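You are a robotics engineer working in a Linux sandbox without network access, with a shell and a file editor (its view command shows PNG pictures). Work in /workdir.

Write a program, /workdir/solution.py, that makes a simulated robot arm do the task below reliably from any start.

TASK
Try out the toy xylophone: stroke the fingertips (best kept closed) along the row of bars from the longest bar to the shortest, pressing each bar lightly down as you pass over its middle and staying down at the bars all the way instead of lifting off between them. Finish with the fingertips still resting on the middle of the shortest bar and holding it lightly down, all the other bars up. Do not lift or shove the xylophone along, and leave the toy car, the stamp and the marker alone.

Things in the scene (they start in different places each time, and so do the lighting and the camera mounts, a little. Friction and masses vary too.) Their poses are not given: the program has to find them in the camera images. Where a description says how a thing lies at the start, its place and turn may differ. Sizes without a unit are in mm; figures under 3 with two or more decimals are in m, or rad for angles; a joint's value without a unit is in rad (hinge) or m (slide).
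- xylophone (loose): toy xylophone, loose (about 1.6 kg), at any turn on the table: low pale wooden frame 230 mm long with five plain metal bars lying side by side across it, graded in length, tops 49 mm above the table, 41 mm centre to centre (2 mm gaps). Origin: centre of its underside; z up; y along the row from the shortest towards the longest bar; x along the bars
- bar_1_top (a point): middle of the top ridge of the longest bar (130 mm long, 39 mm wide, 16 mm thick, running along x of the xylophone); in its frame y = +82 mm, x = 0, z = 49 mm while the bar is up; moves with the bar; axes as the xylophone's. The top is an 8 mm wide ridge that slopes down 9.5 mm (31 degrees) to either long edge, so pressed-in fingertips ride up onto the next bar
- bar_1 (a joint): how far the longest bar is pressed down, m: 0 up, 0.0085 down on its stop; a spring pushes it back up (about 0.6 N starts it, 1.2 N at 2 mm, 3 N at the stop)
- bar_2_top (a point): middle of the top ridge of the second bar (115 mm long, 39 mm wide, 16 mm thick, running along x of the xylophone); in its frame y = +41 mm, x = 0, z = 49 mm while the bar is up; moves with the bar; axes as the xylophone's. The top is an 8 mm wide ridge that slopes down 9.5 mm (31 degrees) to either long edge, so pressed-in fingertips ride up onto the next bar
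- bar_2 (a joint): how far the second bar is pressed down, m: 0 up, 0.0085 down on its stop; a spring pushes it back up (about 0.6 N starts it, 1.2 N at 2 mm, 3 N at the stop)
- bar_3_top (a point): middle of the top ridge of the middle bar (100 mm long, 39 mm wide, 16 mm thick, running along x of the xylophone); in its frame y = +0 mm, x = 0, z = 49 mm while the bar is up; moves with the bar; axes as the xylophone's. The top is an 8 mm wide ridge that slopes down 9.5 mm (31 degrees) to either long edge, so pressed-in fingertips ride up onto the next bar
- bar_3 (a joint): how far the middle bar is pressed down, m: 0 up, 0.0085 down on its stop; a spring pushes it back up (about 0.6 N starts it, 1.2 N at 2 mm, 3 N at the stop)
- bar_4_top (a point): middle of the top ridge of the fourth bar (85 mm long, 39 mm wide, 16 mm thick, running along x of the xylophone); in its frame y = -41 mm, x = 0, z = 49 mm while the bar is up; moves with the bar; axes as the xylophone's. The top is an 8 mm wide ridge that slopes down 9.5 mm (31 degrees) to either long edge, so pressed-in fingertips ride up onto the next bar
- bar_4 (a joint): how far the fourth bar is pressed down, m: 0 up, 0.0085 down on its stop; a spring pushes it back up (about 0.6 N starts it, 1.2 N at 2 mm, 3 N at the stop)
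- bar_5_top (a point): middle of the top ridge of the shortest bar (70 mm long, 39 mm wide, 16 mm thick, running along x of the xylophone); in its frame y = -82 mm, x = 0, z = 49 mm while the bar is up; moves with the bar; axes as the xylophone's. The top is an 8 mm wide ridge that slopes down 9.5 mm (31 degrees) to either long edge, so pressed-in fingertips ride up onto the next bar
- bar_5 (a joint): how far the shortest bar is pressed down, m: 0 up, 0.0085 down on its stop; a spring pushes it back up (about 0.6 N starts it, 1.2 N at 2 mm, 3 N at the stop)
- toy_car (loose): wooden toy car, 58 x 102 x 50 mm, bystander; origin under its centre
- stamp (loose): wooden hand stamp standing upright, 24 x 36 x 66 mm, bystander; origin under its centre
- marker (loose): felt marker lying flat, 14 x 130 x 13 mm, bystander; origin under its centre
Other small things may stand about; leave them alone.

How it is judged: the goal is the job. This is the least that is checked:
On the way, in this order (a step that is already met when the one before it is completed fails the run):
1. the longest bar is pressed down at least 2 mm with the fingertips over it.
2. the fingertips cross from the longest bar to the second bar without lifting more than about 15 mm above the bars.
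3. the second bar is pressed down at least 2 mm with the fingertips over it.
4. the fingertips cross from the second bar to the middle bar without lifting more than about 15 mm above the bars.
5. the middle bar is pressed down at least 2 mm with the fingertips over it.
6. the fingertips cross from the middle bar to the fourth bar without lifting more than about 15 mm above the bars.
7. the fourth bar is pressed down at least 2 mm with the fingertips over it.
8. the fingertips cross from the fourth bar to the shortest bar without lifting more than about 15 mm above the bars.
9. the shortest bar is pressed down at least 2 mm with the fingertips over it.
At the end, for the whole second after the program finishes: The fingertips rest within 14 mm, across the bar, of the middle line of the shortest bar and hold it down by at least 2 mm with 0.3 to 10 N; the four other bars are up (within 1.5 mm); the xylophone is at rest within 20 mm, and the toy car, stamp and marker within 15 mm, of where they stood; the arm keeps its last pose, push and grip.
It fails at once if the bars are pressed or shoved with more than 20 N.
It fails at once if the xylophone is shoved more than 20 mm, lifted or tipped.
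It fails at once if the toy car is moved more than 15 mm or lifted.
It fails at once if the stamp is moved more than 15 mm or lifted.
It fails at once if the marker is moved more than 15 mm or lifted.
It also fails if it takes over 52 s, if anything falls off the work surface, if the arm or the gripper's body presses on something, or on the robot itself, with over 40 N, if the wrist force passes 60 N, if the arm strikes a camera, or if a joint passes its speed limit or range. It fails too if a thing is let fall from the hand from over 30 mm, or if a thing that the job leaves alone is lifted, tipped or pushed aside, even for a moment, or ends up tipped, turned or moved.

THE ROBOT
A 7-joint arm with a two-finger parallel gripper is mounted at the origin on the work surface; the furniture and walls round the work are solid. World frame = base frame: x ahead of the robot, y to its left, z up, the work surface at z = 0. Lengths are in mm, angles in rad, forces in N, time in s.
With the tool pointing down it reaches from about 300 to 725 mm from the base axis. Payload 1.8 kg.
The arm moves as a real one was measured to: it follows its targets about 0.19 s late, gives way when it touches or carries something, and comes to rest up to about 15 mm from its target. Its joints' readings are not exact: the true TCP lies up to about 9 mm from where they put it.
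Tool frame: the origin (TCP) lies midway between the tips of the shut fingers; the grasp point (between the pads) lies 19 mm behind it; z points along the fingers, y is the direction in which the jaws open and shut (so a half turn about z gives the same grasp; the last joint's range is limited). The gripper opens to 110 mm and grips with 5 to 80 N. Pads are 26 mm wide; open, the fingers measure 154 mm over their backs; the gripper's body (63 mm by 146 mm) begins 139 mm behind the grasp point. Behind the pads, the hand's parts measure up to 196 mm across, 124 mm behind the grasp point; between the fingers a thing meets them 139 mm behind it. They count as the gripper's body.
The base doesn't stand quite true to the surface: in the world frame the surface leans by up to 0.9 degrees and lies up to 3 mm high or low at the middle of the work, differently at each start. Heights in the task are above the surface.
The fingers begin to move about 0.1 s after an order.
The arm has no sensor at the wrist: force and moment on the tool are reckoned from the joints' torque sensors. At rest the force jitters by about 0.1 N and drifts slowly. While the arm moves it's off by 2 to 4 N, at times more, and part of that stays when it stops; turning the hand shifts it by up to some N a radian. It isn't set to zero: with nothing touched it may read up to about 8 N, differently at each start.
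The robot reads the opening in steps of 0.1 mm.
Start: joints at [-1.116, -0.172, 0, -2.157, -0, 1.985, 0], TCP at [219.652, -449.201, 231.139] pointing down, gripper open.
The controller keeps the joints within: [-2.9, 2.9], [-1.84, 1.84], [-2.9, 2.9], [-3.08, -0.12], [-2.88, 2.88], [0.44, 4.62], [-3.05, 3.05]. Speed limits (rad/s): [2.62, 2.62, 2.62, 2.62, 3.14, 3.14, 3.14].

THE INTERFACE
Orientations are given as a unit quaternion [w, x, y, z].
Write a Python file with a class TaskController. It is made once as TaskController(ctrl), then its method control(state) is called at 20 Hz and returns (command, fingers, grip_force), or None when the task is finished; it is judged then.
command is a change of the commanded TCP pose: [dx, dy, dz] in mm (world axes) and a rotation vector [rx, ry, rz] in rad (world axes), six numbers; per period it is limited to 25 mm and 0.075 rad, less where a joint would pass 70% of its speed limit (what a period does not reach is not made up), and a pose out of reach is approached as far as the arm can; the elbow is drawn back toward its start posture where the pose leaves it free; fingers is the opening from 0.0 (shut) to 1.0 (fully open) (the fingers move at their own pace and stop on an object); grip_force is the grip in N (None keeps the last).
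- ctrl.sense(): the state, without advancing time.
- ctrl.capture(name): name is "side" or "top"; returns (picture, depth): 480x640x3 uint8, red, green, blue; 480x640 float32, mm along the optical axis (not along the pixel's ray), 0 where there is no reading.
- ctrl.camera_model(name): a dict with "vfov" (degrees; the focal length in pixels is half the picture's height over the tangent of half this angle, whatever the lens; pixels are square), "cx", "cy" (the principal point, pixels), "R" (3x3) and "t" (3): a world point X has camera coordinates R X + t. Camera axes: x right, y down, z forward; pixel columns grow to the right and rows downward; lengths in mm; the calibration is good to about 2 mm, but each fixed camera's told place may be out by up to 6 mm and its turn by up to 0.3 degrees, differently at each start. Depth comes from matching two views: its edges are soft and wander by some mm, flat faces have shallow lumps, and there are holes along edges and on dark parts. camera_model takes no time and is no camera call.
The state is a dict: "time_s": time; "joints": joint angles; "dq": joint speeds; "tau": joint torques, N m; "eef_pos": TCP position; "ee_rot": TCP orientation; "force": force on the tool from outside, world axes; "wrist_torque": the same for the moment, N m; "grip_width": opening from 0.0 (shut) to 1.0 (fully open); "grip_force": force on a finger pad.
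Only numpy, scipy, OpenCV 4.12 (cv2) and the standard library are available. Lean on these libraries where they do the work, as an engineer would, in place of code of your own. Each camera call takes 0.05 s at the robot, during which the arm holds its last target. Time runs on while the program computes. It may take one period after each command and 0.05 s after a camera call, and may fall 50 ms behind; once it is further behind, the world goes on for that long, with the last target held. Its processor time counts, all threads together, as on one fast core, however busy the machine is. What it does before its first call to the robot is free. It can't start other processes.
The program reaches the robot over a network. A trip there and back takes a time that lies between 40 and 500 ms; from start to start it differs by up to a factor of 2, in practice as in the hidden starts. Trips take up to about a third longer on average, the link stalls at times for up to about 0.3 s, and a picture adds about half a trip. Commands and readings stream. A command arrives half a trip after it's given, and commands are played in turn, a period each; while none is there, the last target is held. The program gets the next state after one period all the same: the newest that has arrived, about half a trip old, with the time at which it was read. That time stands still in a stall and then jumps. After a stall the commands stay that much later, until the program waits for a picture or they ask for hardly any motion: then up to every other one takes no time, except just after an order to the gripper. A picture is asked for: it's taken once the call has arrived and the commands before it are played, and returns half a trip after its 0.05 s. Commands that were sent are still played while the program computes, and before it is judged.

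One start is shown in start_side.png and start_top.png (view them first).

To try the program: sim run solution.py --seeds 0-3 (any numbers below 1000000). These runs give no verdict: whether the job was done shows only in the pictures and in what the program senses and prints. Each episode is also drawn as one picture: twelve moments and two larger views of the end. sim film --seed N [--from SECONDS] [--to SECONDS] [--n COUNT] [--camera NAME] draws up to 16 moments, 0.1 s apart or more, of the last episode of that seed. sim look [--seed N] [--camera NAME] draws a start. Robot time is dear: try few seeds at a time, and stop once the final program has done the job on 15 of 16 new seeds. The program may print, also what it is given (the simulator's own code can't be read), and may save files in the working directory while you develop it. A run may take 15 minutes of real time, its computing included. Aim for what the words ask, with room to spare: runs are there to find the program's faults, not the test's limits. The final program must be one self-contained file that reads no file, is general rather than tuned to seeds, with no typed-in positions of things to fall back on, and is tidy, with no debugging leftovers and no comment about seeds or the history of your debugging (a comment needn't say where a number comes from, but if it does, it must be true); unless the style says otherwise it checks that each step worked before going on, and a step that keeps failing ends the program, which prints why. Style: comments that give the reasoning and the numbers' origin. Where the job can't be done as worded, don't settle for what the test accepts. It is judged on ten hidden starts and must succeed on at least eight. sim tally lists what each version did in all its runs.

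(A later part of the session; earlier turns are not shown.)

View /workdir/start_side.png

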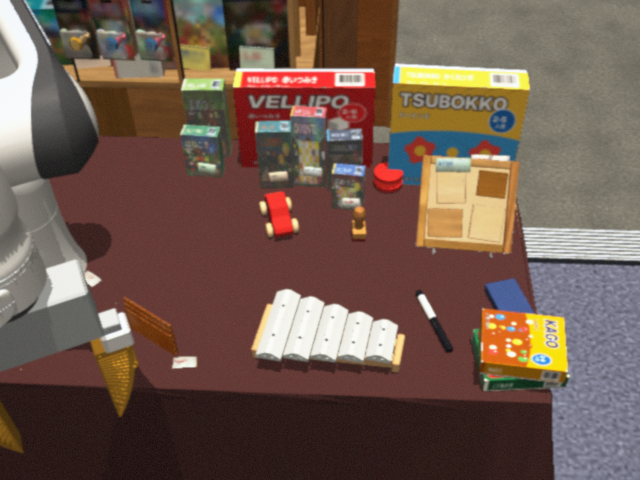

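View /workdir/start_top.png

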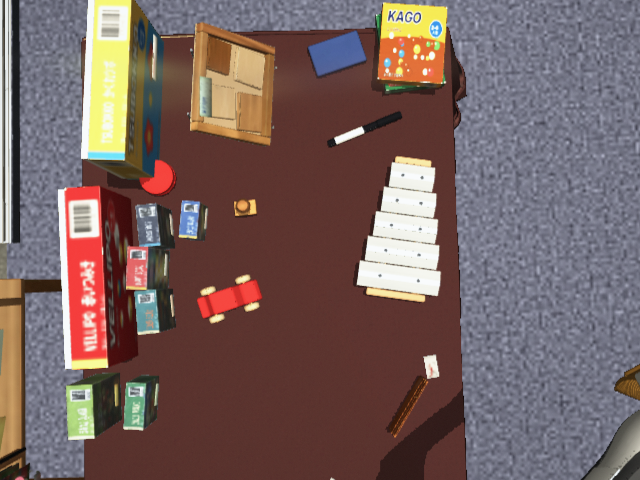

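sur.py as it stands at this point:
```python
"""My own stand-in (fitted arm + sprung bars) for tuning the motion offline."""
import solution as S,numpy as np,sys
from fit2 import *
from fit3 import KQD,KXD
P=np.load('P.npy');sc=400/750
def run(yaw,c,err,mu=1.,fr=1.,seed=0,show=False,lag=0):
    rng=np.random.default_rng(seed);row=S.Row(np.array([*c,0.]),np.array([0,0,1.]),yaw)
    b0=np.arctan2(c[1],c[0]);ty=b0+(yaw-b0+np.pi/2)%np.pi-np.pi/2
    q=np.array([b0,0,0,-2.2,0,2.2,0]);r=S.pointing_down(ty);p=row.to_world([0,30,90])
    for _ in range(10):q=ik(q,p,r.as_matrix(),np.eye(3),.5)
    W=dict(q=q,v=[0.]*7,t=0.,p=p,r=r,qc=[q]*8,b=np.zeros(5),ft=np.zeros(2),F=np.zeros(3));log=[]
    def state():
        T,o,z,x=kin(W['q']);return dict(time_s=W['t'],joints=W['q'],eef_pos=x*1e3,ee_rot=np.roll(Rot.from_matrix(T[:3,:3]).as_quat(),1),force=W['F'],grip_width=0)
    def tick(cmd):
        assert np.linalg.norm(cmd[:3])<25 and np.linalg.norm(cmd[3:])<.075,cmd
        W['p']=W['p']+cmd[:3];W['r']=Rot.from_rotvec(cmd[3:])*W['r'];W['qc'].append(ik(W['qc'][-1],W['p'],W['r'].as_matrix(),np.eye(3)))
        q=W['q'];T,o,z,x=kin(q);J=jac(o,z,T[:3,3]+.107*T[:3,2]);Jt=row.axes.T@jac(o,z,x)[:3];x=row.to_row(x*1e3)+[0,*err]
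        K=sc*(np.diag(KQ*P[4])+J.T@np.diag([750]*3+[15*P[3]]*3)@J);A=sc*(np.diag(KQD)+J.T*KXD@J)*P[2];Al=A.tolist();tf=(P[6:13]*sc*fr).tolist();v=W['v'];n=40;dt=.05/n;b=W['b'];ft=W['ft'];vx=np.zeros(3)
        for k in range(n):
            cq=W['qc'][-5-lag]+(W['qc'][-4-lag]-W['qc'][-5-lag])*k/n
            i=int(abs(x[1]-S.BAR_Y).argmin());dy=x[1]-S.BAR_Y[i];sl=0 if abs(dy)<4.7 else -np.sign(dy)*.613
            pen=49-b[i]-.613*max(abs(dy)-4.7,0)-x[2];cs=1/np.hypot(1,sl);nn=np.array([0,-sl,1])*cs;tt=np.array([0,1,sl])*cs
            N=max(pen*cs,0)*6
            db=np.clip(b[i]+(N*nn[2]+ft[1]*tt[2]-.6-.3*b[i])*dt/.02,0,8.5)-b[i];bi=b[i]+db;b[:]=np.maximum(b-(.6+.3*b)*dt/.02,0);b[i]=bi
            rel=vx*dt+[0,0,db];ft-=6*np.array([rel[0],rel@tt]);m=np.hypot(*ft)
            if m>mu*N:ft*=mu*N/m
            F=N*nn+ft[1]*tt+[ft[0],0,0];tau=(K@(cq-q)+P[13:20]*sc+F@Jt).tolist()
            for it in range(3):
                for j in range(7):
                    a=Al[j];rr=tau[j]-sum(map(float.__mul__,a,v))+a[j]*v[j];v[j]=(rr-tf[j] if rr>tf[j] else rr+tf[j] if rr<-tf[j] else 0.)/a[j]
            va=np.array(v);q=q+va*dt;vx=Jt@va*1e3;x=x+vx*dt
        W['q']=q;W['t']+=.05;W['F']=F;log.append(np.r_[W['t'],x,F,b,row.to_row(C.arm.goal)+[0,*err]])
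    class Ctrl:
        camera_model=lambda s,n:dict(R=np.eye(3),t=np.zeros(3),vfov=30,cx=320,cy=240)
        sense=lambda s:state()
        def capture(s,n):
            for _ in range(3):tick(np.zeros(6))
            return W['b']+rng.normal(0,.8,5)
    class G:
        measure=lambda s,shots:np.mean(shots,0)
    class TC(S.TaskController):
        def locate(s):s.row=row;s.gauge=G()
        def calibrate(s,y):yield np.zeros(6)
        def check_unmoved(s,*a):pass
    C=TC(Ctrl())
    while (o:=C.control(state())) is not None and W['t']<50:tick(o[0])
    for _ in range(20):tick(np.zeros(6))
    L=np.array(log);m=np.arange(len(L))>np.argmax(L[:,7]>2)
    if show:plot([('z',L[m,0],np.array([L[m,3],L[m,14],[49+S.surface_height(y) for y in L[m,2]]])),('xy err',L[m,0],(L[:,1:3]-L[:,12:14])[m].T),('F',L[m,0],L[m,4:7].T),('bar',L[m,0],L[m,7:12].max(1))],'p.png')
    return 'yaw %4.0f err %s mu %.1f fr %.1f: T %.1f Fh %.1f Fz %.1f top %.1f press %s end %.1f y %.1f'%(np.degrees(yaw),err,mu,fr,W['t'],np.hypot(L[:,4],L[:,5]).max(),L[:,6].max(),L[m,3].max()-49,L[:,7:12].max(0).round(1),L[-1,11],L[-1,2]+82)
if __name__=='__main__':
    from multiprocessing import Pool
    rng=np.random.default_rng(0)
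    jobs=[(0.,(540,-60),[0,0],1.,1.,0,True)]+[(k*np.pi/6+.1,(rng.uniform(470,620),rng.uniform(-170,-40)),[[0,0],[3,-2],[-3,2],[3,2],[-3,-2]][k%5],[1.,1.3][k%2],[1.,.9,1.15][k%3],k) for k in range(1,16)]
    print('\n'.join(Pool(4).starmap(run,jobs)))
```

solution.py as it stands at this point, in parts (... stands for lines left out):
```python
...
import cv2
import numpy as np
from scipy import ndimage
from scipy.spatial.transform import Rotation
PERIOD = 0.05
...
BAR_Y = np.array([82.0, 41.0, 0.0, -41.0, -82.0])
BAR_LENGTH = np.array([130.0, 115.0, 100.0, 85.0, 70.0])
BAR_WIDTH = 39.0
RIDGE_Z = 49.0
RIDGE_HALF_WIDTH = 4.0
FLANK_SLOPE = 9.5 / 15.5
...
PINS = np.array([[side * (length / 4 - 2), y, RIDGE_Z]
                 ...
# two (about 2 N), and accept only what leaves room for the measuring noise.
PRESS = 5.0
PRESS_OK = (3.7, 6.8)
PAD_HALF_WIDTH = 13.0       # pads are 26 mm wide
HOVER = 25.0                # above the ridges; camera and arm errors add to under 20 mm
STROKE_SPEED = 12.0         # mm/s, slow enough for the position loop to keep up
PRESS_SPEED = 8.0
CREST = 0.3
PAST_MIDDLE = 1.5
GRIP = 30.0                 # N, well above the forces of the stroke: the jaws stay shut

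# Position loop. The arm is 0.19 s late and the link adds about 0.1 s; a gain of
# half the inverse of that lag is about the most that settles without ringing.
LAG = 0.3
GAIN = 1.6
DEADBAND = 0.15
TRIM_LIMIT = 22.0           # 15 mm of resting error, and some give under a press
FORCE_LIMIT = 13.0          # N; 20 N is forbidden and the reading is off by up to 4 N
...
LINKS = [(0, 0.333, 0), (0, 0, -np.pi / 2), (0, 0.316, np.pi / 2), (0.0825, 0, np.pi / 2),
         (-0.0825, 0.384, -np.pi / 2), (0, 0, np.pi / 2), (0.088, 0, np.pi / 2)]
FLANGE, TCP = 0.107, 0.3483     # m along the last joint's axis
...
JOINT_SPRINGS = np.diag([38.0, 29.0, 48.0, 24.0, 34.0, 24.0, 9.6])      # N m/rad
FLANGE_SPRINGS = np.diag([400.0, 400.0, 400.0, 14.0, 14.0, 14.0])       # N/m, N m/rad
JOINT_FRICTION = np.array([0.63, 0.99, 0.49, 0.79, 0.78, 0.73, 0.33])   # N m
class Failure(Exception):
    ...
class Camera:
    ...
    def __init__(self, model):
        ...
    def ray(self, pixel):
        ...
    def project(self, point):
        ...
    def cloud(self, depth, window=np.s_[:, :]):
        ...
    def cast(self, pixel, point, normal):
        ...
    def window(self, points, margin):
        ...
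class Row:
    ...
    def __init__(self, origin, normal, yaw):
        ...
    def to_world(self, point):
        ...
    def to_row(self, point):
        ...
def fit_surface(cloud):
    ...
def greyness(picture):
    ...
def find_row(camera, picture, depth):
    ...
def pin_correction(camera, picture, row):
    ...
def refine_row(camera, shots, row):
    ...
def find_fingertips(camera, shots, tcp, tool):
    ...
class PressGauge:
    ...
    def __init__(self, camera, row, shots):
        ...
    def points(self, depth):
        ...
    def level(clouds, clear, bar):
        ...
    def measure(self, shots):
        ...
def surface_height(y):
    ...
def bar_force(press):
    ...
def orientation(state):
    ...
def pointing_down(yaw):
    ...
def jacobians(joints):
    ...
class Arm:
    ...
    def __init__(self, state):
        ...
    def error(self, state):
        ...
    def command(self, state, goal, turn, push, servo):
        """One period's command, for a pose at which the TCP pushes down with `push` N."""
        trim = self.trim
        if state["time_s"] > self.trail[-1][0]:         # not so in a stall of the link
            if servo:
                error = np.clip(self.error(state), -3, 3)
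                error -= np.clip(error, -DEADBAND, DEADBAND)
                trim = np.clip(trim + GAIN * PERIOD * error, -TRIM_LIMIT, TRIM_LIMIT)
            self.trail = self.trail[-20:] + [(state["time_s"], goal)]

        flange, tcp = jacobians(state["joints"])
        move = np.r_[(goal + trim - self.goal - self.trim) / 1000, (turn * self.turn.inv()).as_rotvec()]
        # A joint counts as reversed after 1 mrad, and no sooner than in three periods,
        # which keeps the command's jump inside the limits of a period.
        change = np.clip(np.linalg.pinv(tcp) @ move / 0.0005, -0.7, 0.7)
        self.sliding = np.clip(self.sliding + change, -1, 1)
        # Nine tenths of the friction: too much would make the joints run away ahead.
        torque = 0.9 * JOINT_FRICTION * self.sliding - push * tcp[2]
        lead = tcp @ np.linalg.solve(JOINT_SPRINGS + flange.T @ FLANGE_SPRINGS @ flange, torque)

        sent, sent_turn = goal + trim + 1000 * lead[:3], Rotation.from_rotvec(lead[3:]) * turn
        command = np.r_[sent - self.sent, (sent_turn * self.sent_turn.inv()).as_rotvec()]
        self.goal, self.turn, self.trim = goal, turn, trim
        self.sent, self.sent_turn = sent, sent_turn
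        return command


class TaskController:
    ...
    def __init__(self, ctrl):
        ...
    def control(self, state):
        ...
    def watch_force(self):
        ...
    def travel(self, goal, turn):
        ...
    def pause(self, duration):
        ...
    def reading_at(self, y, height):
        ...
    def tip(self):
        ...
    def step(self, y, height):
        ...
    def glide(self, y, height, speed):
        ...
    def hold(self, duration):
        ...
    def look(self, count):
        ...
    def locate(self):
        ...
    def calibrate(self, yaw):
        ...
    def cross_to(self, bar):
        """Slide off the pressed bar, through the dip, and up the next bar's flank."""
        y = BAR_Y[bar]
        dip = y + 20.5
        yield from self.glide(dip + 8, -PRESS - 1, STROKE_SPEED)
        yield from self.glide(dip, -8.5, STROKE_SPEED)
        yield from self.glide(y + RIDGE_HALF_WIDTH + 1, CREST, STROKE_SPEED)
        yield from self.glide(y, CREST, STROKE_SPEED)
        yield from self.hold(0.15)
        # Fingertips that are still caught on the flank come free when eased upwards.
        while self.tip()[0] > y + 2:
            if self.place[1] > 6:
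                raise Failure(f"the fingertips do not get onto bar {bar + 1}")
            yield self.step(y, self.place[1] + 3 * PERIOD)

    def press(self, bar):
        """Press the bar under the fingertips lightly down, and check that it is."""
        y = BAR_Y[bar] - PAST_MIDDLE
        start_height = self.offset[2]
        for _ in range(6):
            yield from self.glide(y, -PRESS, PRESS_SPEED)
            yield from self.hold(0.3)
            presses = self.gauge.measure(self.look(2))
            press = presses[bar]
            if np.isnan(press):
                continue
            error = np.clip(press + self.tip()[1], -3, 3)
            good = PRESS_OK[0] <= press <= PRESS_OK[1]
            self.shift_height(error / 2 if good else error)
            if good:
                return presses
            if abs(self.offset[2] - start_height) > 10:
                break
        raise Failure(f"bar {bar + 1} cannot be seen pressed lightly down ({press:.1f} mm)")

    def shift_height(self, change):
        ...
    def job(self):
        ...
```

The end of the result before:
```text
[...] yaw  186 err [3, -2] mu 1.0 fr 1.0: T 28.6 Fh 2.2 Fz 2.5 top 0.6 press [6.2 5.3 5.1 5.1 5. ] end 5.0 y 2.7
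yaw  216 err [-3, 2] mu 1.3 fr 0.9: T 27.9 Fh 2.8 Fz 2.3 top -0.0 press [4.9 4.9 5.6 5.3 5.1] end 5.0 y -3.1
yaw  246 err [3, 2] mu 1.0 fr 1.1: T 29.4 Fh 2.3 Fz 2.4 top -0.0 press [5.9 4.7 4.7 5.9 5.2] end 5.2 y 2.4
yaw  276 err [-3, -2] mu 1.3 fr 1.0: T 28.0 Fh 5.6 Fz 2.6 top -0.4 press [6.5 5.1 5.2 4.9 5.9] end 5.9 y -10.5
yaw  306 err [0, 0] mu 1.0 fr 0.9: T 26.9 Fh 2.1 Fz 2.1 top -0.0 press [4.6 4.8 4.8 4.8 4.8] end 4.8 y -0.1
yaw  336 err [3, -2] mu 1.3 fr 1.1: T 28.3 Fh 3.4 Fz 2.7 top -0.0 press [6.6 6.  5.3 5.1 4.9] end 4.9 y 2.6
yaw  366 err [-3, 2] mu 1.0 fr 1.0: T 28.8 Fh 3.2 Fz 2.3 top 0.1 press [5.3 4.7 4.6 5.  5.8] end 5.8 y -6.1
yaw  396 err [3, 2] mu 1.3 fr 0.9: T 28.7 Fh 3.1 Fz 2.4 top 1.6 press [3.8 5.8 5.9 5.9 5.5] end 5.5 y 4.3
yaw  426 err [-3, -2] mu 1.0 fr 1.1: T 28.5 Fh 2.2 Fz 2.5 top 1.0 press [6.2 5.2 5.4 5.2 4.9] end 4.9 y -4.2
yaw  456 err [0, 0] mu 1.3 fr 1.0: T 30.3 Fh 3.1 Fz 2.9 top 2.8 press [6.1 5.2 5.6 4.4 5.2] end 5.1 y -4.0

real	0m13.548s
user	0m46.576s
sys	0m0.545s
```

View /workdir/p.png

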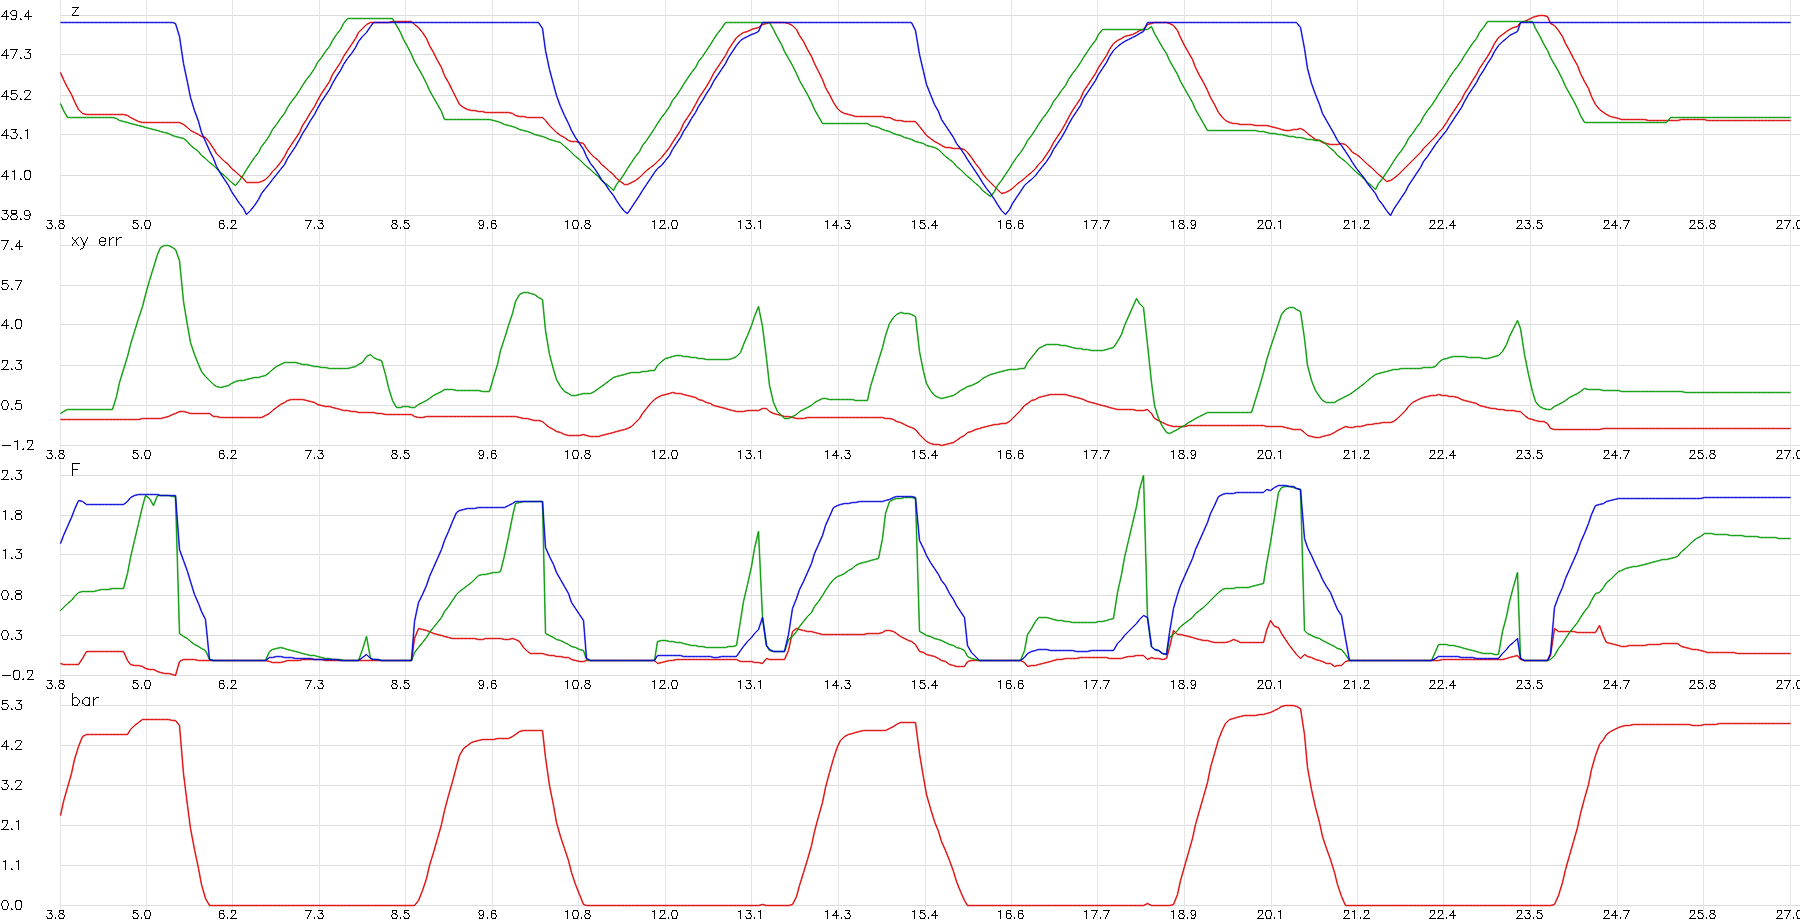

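```bash
cd /workdir; python3 - <<'E'
s=open('solution.py').read()
def rep(a,b):
    global s
    assert s.count(a)==1,a
    s=s.replace(a,b)
rep('''                trim = np.clip(trim + GAIN''','''                # Sideways, an error under a press is the fingertips' grip on the bar:
                # winding up against it would only make them jump when they come free.
                error[:2] *= 0.0 if push > 0.6 else 0.5
                trim = np.clip(trim + GAIN''')
a=s.index("        yield from self.glide(y + RIDGE_HALF_WIDTH + 1");b=s.index("    def press(")
s=s[:a]+'''
        # Climb the flank, just brushing it. Fingertips that catch on it fall behind;
        # eased upwards, they come free before any force has built up.
        ease = 0.0
        for _ in range(round(5 / PERIOD)):
            behind = -self.arm.error(self.state) @ self.row.axes[:, 1]
            if behind > 1.2:
                ease = min(ease + 4 * PERIOD, 4)
            along = max(self.place[0] - STROKE_SPEED * PERIOD, y)
            height = np.interp(along, [y + RIDGE_HALF_WIDTH + 1, dip], [CREST, -8.5])
            yield self.step(along, height + ease)
            if along == y and abs(self.tip()[0] - y) < 1.5:
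                return
        raise Failure(f"the fingertips do not get onto the middle of bar {bar + 1}")

'''+s[b:]
rep("y = BAR_Y[bar] - PAST_MIDDLE","y = BAR_Y[bar]");rep("PAST_MIDDLE = 1.5\n","");rep("CREST = 0.3","CREST = 0.5")
open('solution.py','w').write(s)
s=open('sur.py').read()
s=s.replace("[1.,.9,1.15][k%3],k) for k in range(1,16)","[1.,.9,1.15][k%3],k,False,[0,-1,1,0][k%4]) for k in range(1,32)")
open('sur.py','w').write(s)
E
OMP_NUM_THREADS=1 python3 sur.py
```

```text
yaw    0 err [0, 0] mu 1.0 fr 1.0: T 26.5 Fh 2.2 Fz 2.2 top 0.4 press [5.  4.7 5.  5.2 4.6] end 4.6 y -0.3
yaw   36 err [3, -2] mu 1.3 fr 0.9: T 27.6 Fh 3.3 Fz 2.6 top 1.0 press [6.7 6.2 5.8 5.5 4.6] end 4.6 y 3.4
yaw   66 err [-3, 2] mu 1.0 fr 1.1: T 28.7 Fh 2.7 Fz 2.8 top 3.6 press [6.5 6.2 5.9 7.2 5.4] end 5.4 y -3.8
yaw   96 err [3, 2] mu 1.3 fr 1.0: T 27.7 Fh 3.0 Fz 2.4 top 0.9 press [5.5 5.7 5.2 6.1 5.3] end 5.3 y 3.0
yaw  126 err [-3, -2] mu 1.0 fr 0.9: T 27.0 Fh 2.7 Fz 2.7 top 1.7 press [7.  6.4 6.1 5.9 5.3] end 5.3 y -3.6
yaw  156 err [0, 0] mu 1.3 fr 1.1: T 28.0 Fh 3.1 Fz 2.4 top 1.3 press [4.8 5.3 5.4 6.1 5. ] end 5.0 y -0.4
yaw  186 err [3, -2] mu 1.0 fr 1.0: T 27.1 Fh 2.1 Fz 2.6 top 1.1 press [6.7 4.6 5.  5.1 5. ] end 5.0 y 2.2
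yaw  216 err [-3, 2] mu 1.3 fr 0.9: T 27.7 Fh 2.5 Fz 2.3 top 1.0 press [5.3 5.1 5.7 5.5 5.3] end 5.3 y -4.1
yaw  246 err [3, 2] mu 1.0 fr 1.1: T 28.2 Fh 2.2 Fz 2.5 top 1.5 press [6.1 5.4 5.3 6.3 4.8] end 4.8 y 2.1
yaw  276 err [-3, -2] mu 1.3 fr 1.0: T 26.9 Fh 2.6 Fz 2.6 top 1.6 press [6.4 6.  5.4 5.6 5.2] end 5.2 y -3.9
yaw  306 err [0, 0] mu 1.0 fr 0.9: T 26.1 Fh 2.1 Fz 2.2 top 0.3 press [5.2 5.3 5.4 5.3 5.1] end 5.1 y -1.0
yaw  336 err [3, -2] mu 1.3 fr 1.1: T 27.6 Fh 3.4 Fz 2.6 top 0.0 press [6.8 5.9 5.5 5.1 5. ] end 5.0 y 2.5
yaw  366 err [-3, 2] mu 1.0 fr 1.0: T 28.7 Fh 2.2 Fz 2.3 top 2.1 press [5.3 4.9 5.2 5.4 5.8] end 5.8 y -3.4
yaw  396 err [3, 2] mu 1.3 fr 0.9: T 27.8 Fh 2.9 Fz 2.3 top 0.8 press [4.5 5.2 5.5 5.6 4.5] end 4.5 y 3.5
yaw  426 err [-3, -2] mu 1.0 fr 1.1: T 28.0 Fh 2.3 Fz 2.6 top 2.6 press [6.7 5.4 5.7 5.5 4.7] end 4.7 y -3.2
yaw  456 err [0, 0] mu 1.3 fr 1.0: T 27.1 Fh 3.1 Fz 2.4 top 3.5 press [6.  6.  6.1 6.1 5.1] end 5.1 y -1.5
yaw  486 err [3, -2] mu 1.0 fr 0.9: T 28.1 Fh 2.7 Fz 2.7 top 1.1 press [6.9 6.5 6.2 6.2 4.7] end 4.7 y 3.0
yaw  516 err [-3, 2] mu 1.3 fr 1.1: T 29.7 Fh 3.1 Fz 2.4 top 2.4 press [5.9 5.  4.9 5.7 5.3] end 5.3 y -3.2
yaw  546 err [3, 2] mu 1.0 fr 1.0: T 27.1 Fh 2.2 Fz 2.2 top 0.6 press [5.2 5.2 5.3 5.  4.8] end 4.8 y 2.3
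yaw  576 err [-3, -2] mu 1.3 fr 0.9: T 27.1 Fh 2.8 Fz 2.6 top 1.6 press [6.6 6.3 5.9 5.7 5.7] end 5.7 y -3.8
yaw  606 err [0, 0] mu 1.0 fr 1.1: T 28.3 Fh 2.5 Fz 2.8 top 1.2 press [5.5 5.3 6.1 7.3 5.9] end 5.9 y -1.6
yaw  636 err [3, -2] mu 1.3 fr 1.0: T 26.4 Fh 3.2 Fz 2.6 top 1.0 press [6.5 5.9 4.9 4.8 4.6] end 4.6 y 2.9
yaw  666 err [-3, 2] mu 1.0 fr 0.9: T 27.7 Fh 2.1 Fz 2.3 top 1.9 press [5.7 5.7 5.4 5.4 4.8] end 4.8 y -4.1
yaw  696 err [3, 2] mu 1.3 fr 1.1: T 28.1 Fh 2.9 Fz 2.4 top 0.7 press [5.9 5.3 5.2 5.3 4.9] end 4.9 y 2.9
yaw  726 err [-3, -2] mu 1.0 fr 1.0: T 28.7 Fh 2.6 Fz 2.6 top 2.5 press [6.5 5.7 6.5 5.8 6. ] end 6.0 y -3.4
yaw  756 err [0, 0] mu 1.3 fr 0.9: T 27.8 Fh 3.1 Fz 2.4 top 2.3 press [5.6 5.5 6.1 6.  5.1] end 5.1 y -1.2
yaw  786 err [3, -2] mu 1.0 fr 1.1: T 29.1 Fh 3.0 Fz 3.0 top 2.2 press [8.1 7.5 7.  6.  4.7] end 4.7 y 2.8
yaw  816 err [-3, 2] mu 1.3 fr 1.0: T 28.6 Fh 3.3 Fz 2.6 top 2.6 press [6.6 6.1 5.6 5.7 4.9] end 4.9 y -3.4
yaw  846 err [3, 2] mu 1.0 fr 0.9: T 29.8 Fh 2.6 Fz 2.7 top 1.0 press [5.4 6.9 6.4 6.1 5.6] end 5.6 y 1.9
yaw  876 err [-3, -2] mu 1.3 fr 1.1: T 28.0 Fh 3.3 Fz 2.5 top 2.3 press [6.4 5.7 4.9 4.8 4.4] end 4.4 y -2.9
yaw  906 err [0, 0] mu 1.0 fr 1.0: T 26.2 Fh 2.1 Fz 2.3 top 1.3 press [5.5 4.5 4.6 4.8 4.4] end 4.4 y -0.7
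yaw  936 err [3, -2] mu 1.3 fr 0.9: T 26.2 Fh 2.9 Fz 2.6 top 0.2 press [6.7 6.  5.3 5.3 4.6] end 4.6 y 2.5
```

```bash
cd /workdir; cat solution.py devtail.py > dev.py; sim run dev.py --seeds 1-3; for k in 587 507 449; do python3 an.py $k; cp p.png p$k.png; cp t.png t$k.png; done
```

```text
seed 1: ran (35.49 s, 0.12 s of it while the program computed)
  peaks (forces smoothed over 0.04 s; joint_speed as a share of its limit): {'wrist_N': 2.81, 'joint_speed': 0.35}
  printed:
    tip offset [ 1.7 -5.1  7.4]
    t 11.3 [ 7.3  0.8  0.  -0.9  nan] tip [ 0.2 83.7 44.2] off [ 1.7 -5.1  9.9]
    t 12.2 [ 6.1 -0.2 -0.1 -1.6  nan] tip [ 0.1 83.6 42.7] off [ 1.7 -5.1  9.8]
    t 17.1 [0.2 5.  0.2 0.3 nan] tip [ 0.6 40.8 44. ] off [ 1.7 -5.1  9.8]
    t 21.9 [0.  0.5 5.5 0.7 nan] tip [ 0.5 -0.7 44.1] off [ 1.7 -5.1 10.2]
    t 26.8 [-1.2 -0.3  0.6  4.7 -0.1] tip [  0.6 -41.2  44.2] off [ 1.7 -5.1 10.1]
    t 31.8 [-0.1  0.6  0.  -0.4  3.6] tip [  0.5 -82.3  44.1] off [ 1.7 -5.1  8.8]
    t 32.5 [-0.4 -0.1  1.3  0.5  4.8] tip [  0.6 -82.3  44.6] off [ 1.7 -5.1  9. ]
    t 33.6 [-0.3  0.   0.4  0.6  4.6] tip [  0.6 -82.3  44.4] off [ 1.7 -5.1  9. ]
    key 587 row [601. -97.  -7.] 174
seed 2: stopped at 38.96 s: the program stopped with an error, or used up its computing time (38.96 s, 0.05 s of it while the program computed)
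  peaks (forces smoothed over 0.04 s; joint_speed as a share of its limit): {'wrist_N': 5.62, 'joint_speed': 0.29}
  printed:
    Traceback (most recent call last):
      File "/workdir/dev.py", line 562, in control
        _pk.dump(dict(log=s.log,pics=s.pics,side=s.ctrl.camera_model('side'),row=(s.row.origin,s.row.normal,s.row.yaw),f0=s.force_zero),open('/workdir/data/r_%s.pkl'%k,'wb'))
        ~~~~~~~~^^^^^^^^^^^^^^^^^^^^^^^^^^^^^^^^^^^^^^^^^^^^^^^^^^^^^^^^^^^^^^^^^^^^^^^^^^^^^^^^^^^^^^^^^^^^^^^^^^^^^^^^^^^^^^^^^^^^^^^^^^^^^^^^^^^^^^^^^^^^^^^^^^^^^^^^^^^^^^
    OSError: [Errno 27] File too large
    tip offset [ 1.1 -8.  -3.4]
    t 11.8 [ 7.4 -0.2 -0.1 -0.4  0.8] tip [ 1.  80.2 44.6] off [ 1.1 -8.  -0.4]
    t 13.0 [ 7.7  0.  -0.2  0.  -0.2] tip [ 0.9 80.4 41.9] off [ 1.1 -8.   0.1]
    t 13.7 [6.6 0.2 0.2 0.1 0.3] tip [ 0.9 80.4 42.7] off [ 1.1 -8.   0.3]
    t 19.2 [-0.4  6.7  0.3  0.5  0.5] tip [-1.1 39.8 43. ] off [ 1.1 -8.   0.6]
    t 24.4 [-0.3  0.2  5.3 -0.3  0.5] tip [-1.  -1.2 43.8] off [ 1.1 -8.   0.7]
    t 29.8 [-1.3  0.5  0.1  6.5 -0. ] tip [ -1.1 -43.3  42.9] off [ 1.1 -8.   0.9]
    t 35.2 [-0.1 -0.2 -0.3 -0.4  6.8] tip [ -1.2 -85.1  42.8] off [ 1.1 -8.   1.5]
    t 36.1 [-1.2 -1.3 -1.  -0.2  5.8] tip [ -1.1 -85.1  42.3] off [ 1.1 -8.   1. ]
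    t 37.3 [-1.1 -0.4 -0.1  0.2  6.8] tip [ -1.1 -85.1  42.9] off [ 1.1 -8.   1.8]
    t 38.2 [-0.8 -0.7 -0.9  0.   4.7] tip [ -1.2 -85.1  43.4] off [ 1.1 -8.   1.3]
    key 507 row [540. -48.   1.] -2
seed 3: ran (35.59 s, 0.18 s of it while the program computed)
  peaks (forces smoothed over 0.04 s; joint_speed as a share of its limit): {'wrist_N': 2.98, 'joint_speed': 0.4}
  printed:
    tip offset [ 1.  -4.   4.7]
    t 11.2 [ 7.1 -0.2  0.1 -0.9  0.3] tip [ 0.1 81.4 43.5] off [ 1.  -4.   6.4]
    t 12.1 [ 6.2 -0.6 -0.4  0.  -0.1] tip [ 0.1 81.4 43.1] off [ 1.  -4.   6.5]
    t 17.6 [-0.4  6.6  0.8  0.4 -0.4] tip [-0.4 40.  42.8] off [ 1.  -4.   6.7]
    t 22.6 [-0.3 -0.2  5.2 -0.5  0. ] tip [-0.5 -0.5 44. ] off [ 1.  -4.   6.9]
    t 27.5 [ 0.4 -0.5 -0.1  4.4 -0.3] tip [ -0.3 -41.6  44. ] off [ 1.  -4.   6.6]
    t 32.5 [ 0.2 -0.5 -0.4 -0.8  5.9] tip [ -0.4 -82.6  43.6] off [ 1.  -4.   6.8]
    t 33.6 [-0.1 -0.3 -0.2  0.5  6.3] tip [ -0.4 -82.6  43.3] off [ 1.  -4.   7.2]
    key 449 row [505. -53.  -7.] 38
seed 1 drawn, picture: /workdir/pics/film_12_1.png
seed 2 drawn, picture: /workdir/pics/film_12_2.png
seed 3 drawn, picture: /workdir/pics/film_12_3.png
3 run
  587 bar 2 pin press [0.  0.1] slide [0.1 0. ] tip [-2.7 32.3 75.7]
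  587 bar 1 pin press [5.6 7.4] slide [-0.1 -0.1] tip [ 0.2 83.7 44.2]
  587 bar 1 pin press [6.1 6.6] slide [-0.1 -0.2] tip [ 0.1 83.6 42.7]
  587 bar 2 pin press [5.4 5.5] slide [ 0.  -0.1] tip [ 0.6 40.8 44. ]
  587 bar 3 pin press [5.2 4.8] slide [-0.  -0.1] tip [ 0.5 -0.7 44.1]
  587 bar 4 pin press [4.8 4.2] slide [0. 0.] tip [  0.6 -41.2  44.2]
  587 bar 5 pin press [5.1 4.2] slide [0. 0.] tip [  0.5 -82.3  44.1]
  587 bar 5 pin press [5.1 4.9] slide [ 0. -0.] tip [  0.6 -82.3  44.6]
  587 bar 5 pin press [5.  5.1] slide [ 0. -0.] tip [  0.6 -82.3  44.4]
  587 bar 5 pin press [4.9 4.8] slide [0. 0.] tip [  0.6 -82.3  44.4]
  449 bar 4 pin press [0.2 0.1] slide [-0.3  0.1] tip [-16.8 -24.9  76.4]
  449 bar 1 pin press [8.  7.2] slide [0. 0.] tip [ 0.1 81.4 43.5]
  449 bar 1 pin press [6.9 6.1] slide [0. 0.] tip [ 0.1 81.4 43.1]
  449 bar 2 pin press [6.7 6. ] slide [0.1 0.1] tip [-0.4 40.  42.8]
  449 bar 3 pin press [5.6 1. ] slide [0.2 0. ] tip [-0.5 -0.5 44. ]
  449 bar 4 pin press [5.8 2.4] slide [-0.1  0. ] tip [ -0.3 -41.6  44. ]
  449 bar 5 pin press [6.8 4.2] slide [0.  0.1] tip [ -0.4 -82.6  43.6]
  449 bar 5 pin press [6.8 6.2] slide [-0.   0.1] tip [ -0.4 -82.6  43.3]
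  449 bar 5 pin press [6.7 2.2] slide [0.  0.1] tip [ -0.4 -82.6  43. ]
Traceback (most recent call last):
  File "/workdir/an.py", line 31, in <module>
    ims=analyse(sys.argv[1]);ims=(ims[:1]+ims[1:][-7:]+[ims[0]*0]*8)[:8]
  File "/workdir/an.py", line 10, in analyse
    d=pickle.load(open('data/r_%s.pkl'%k,'rb'));row=Row(*d['row']);cam=Camera(d['side']);L=d['log']
_pickle.UnpicklingError: pickle data was truncated
```

View /workdir/p449.png

View /workdir/t587.png

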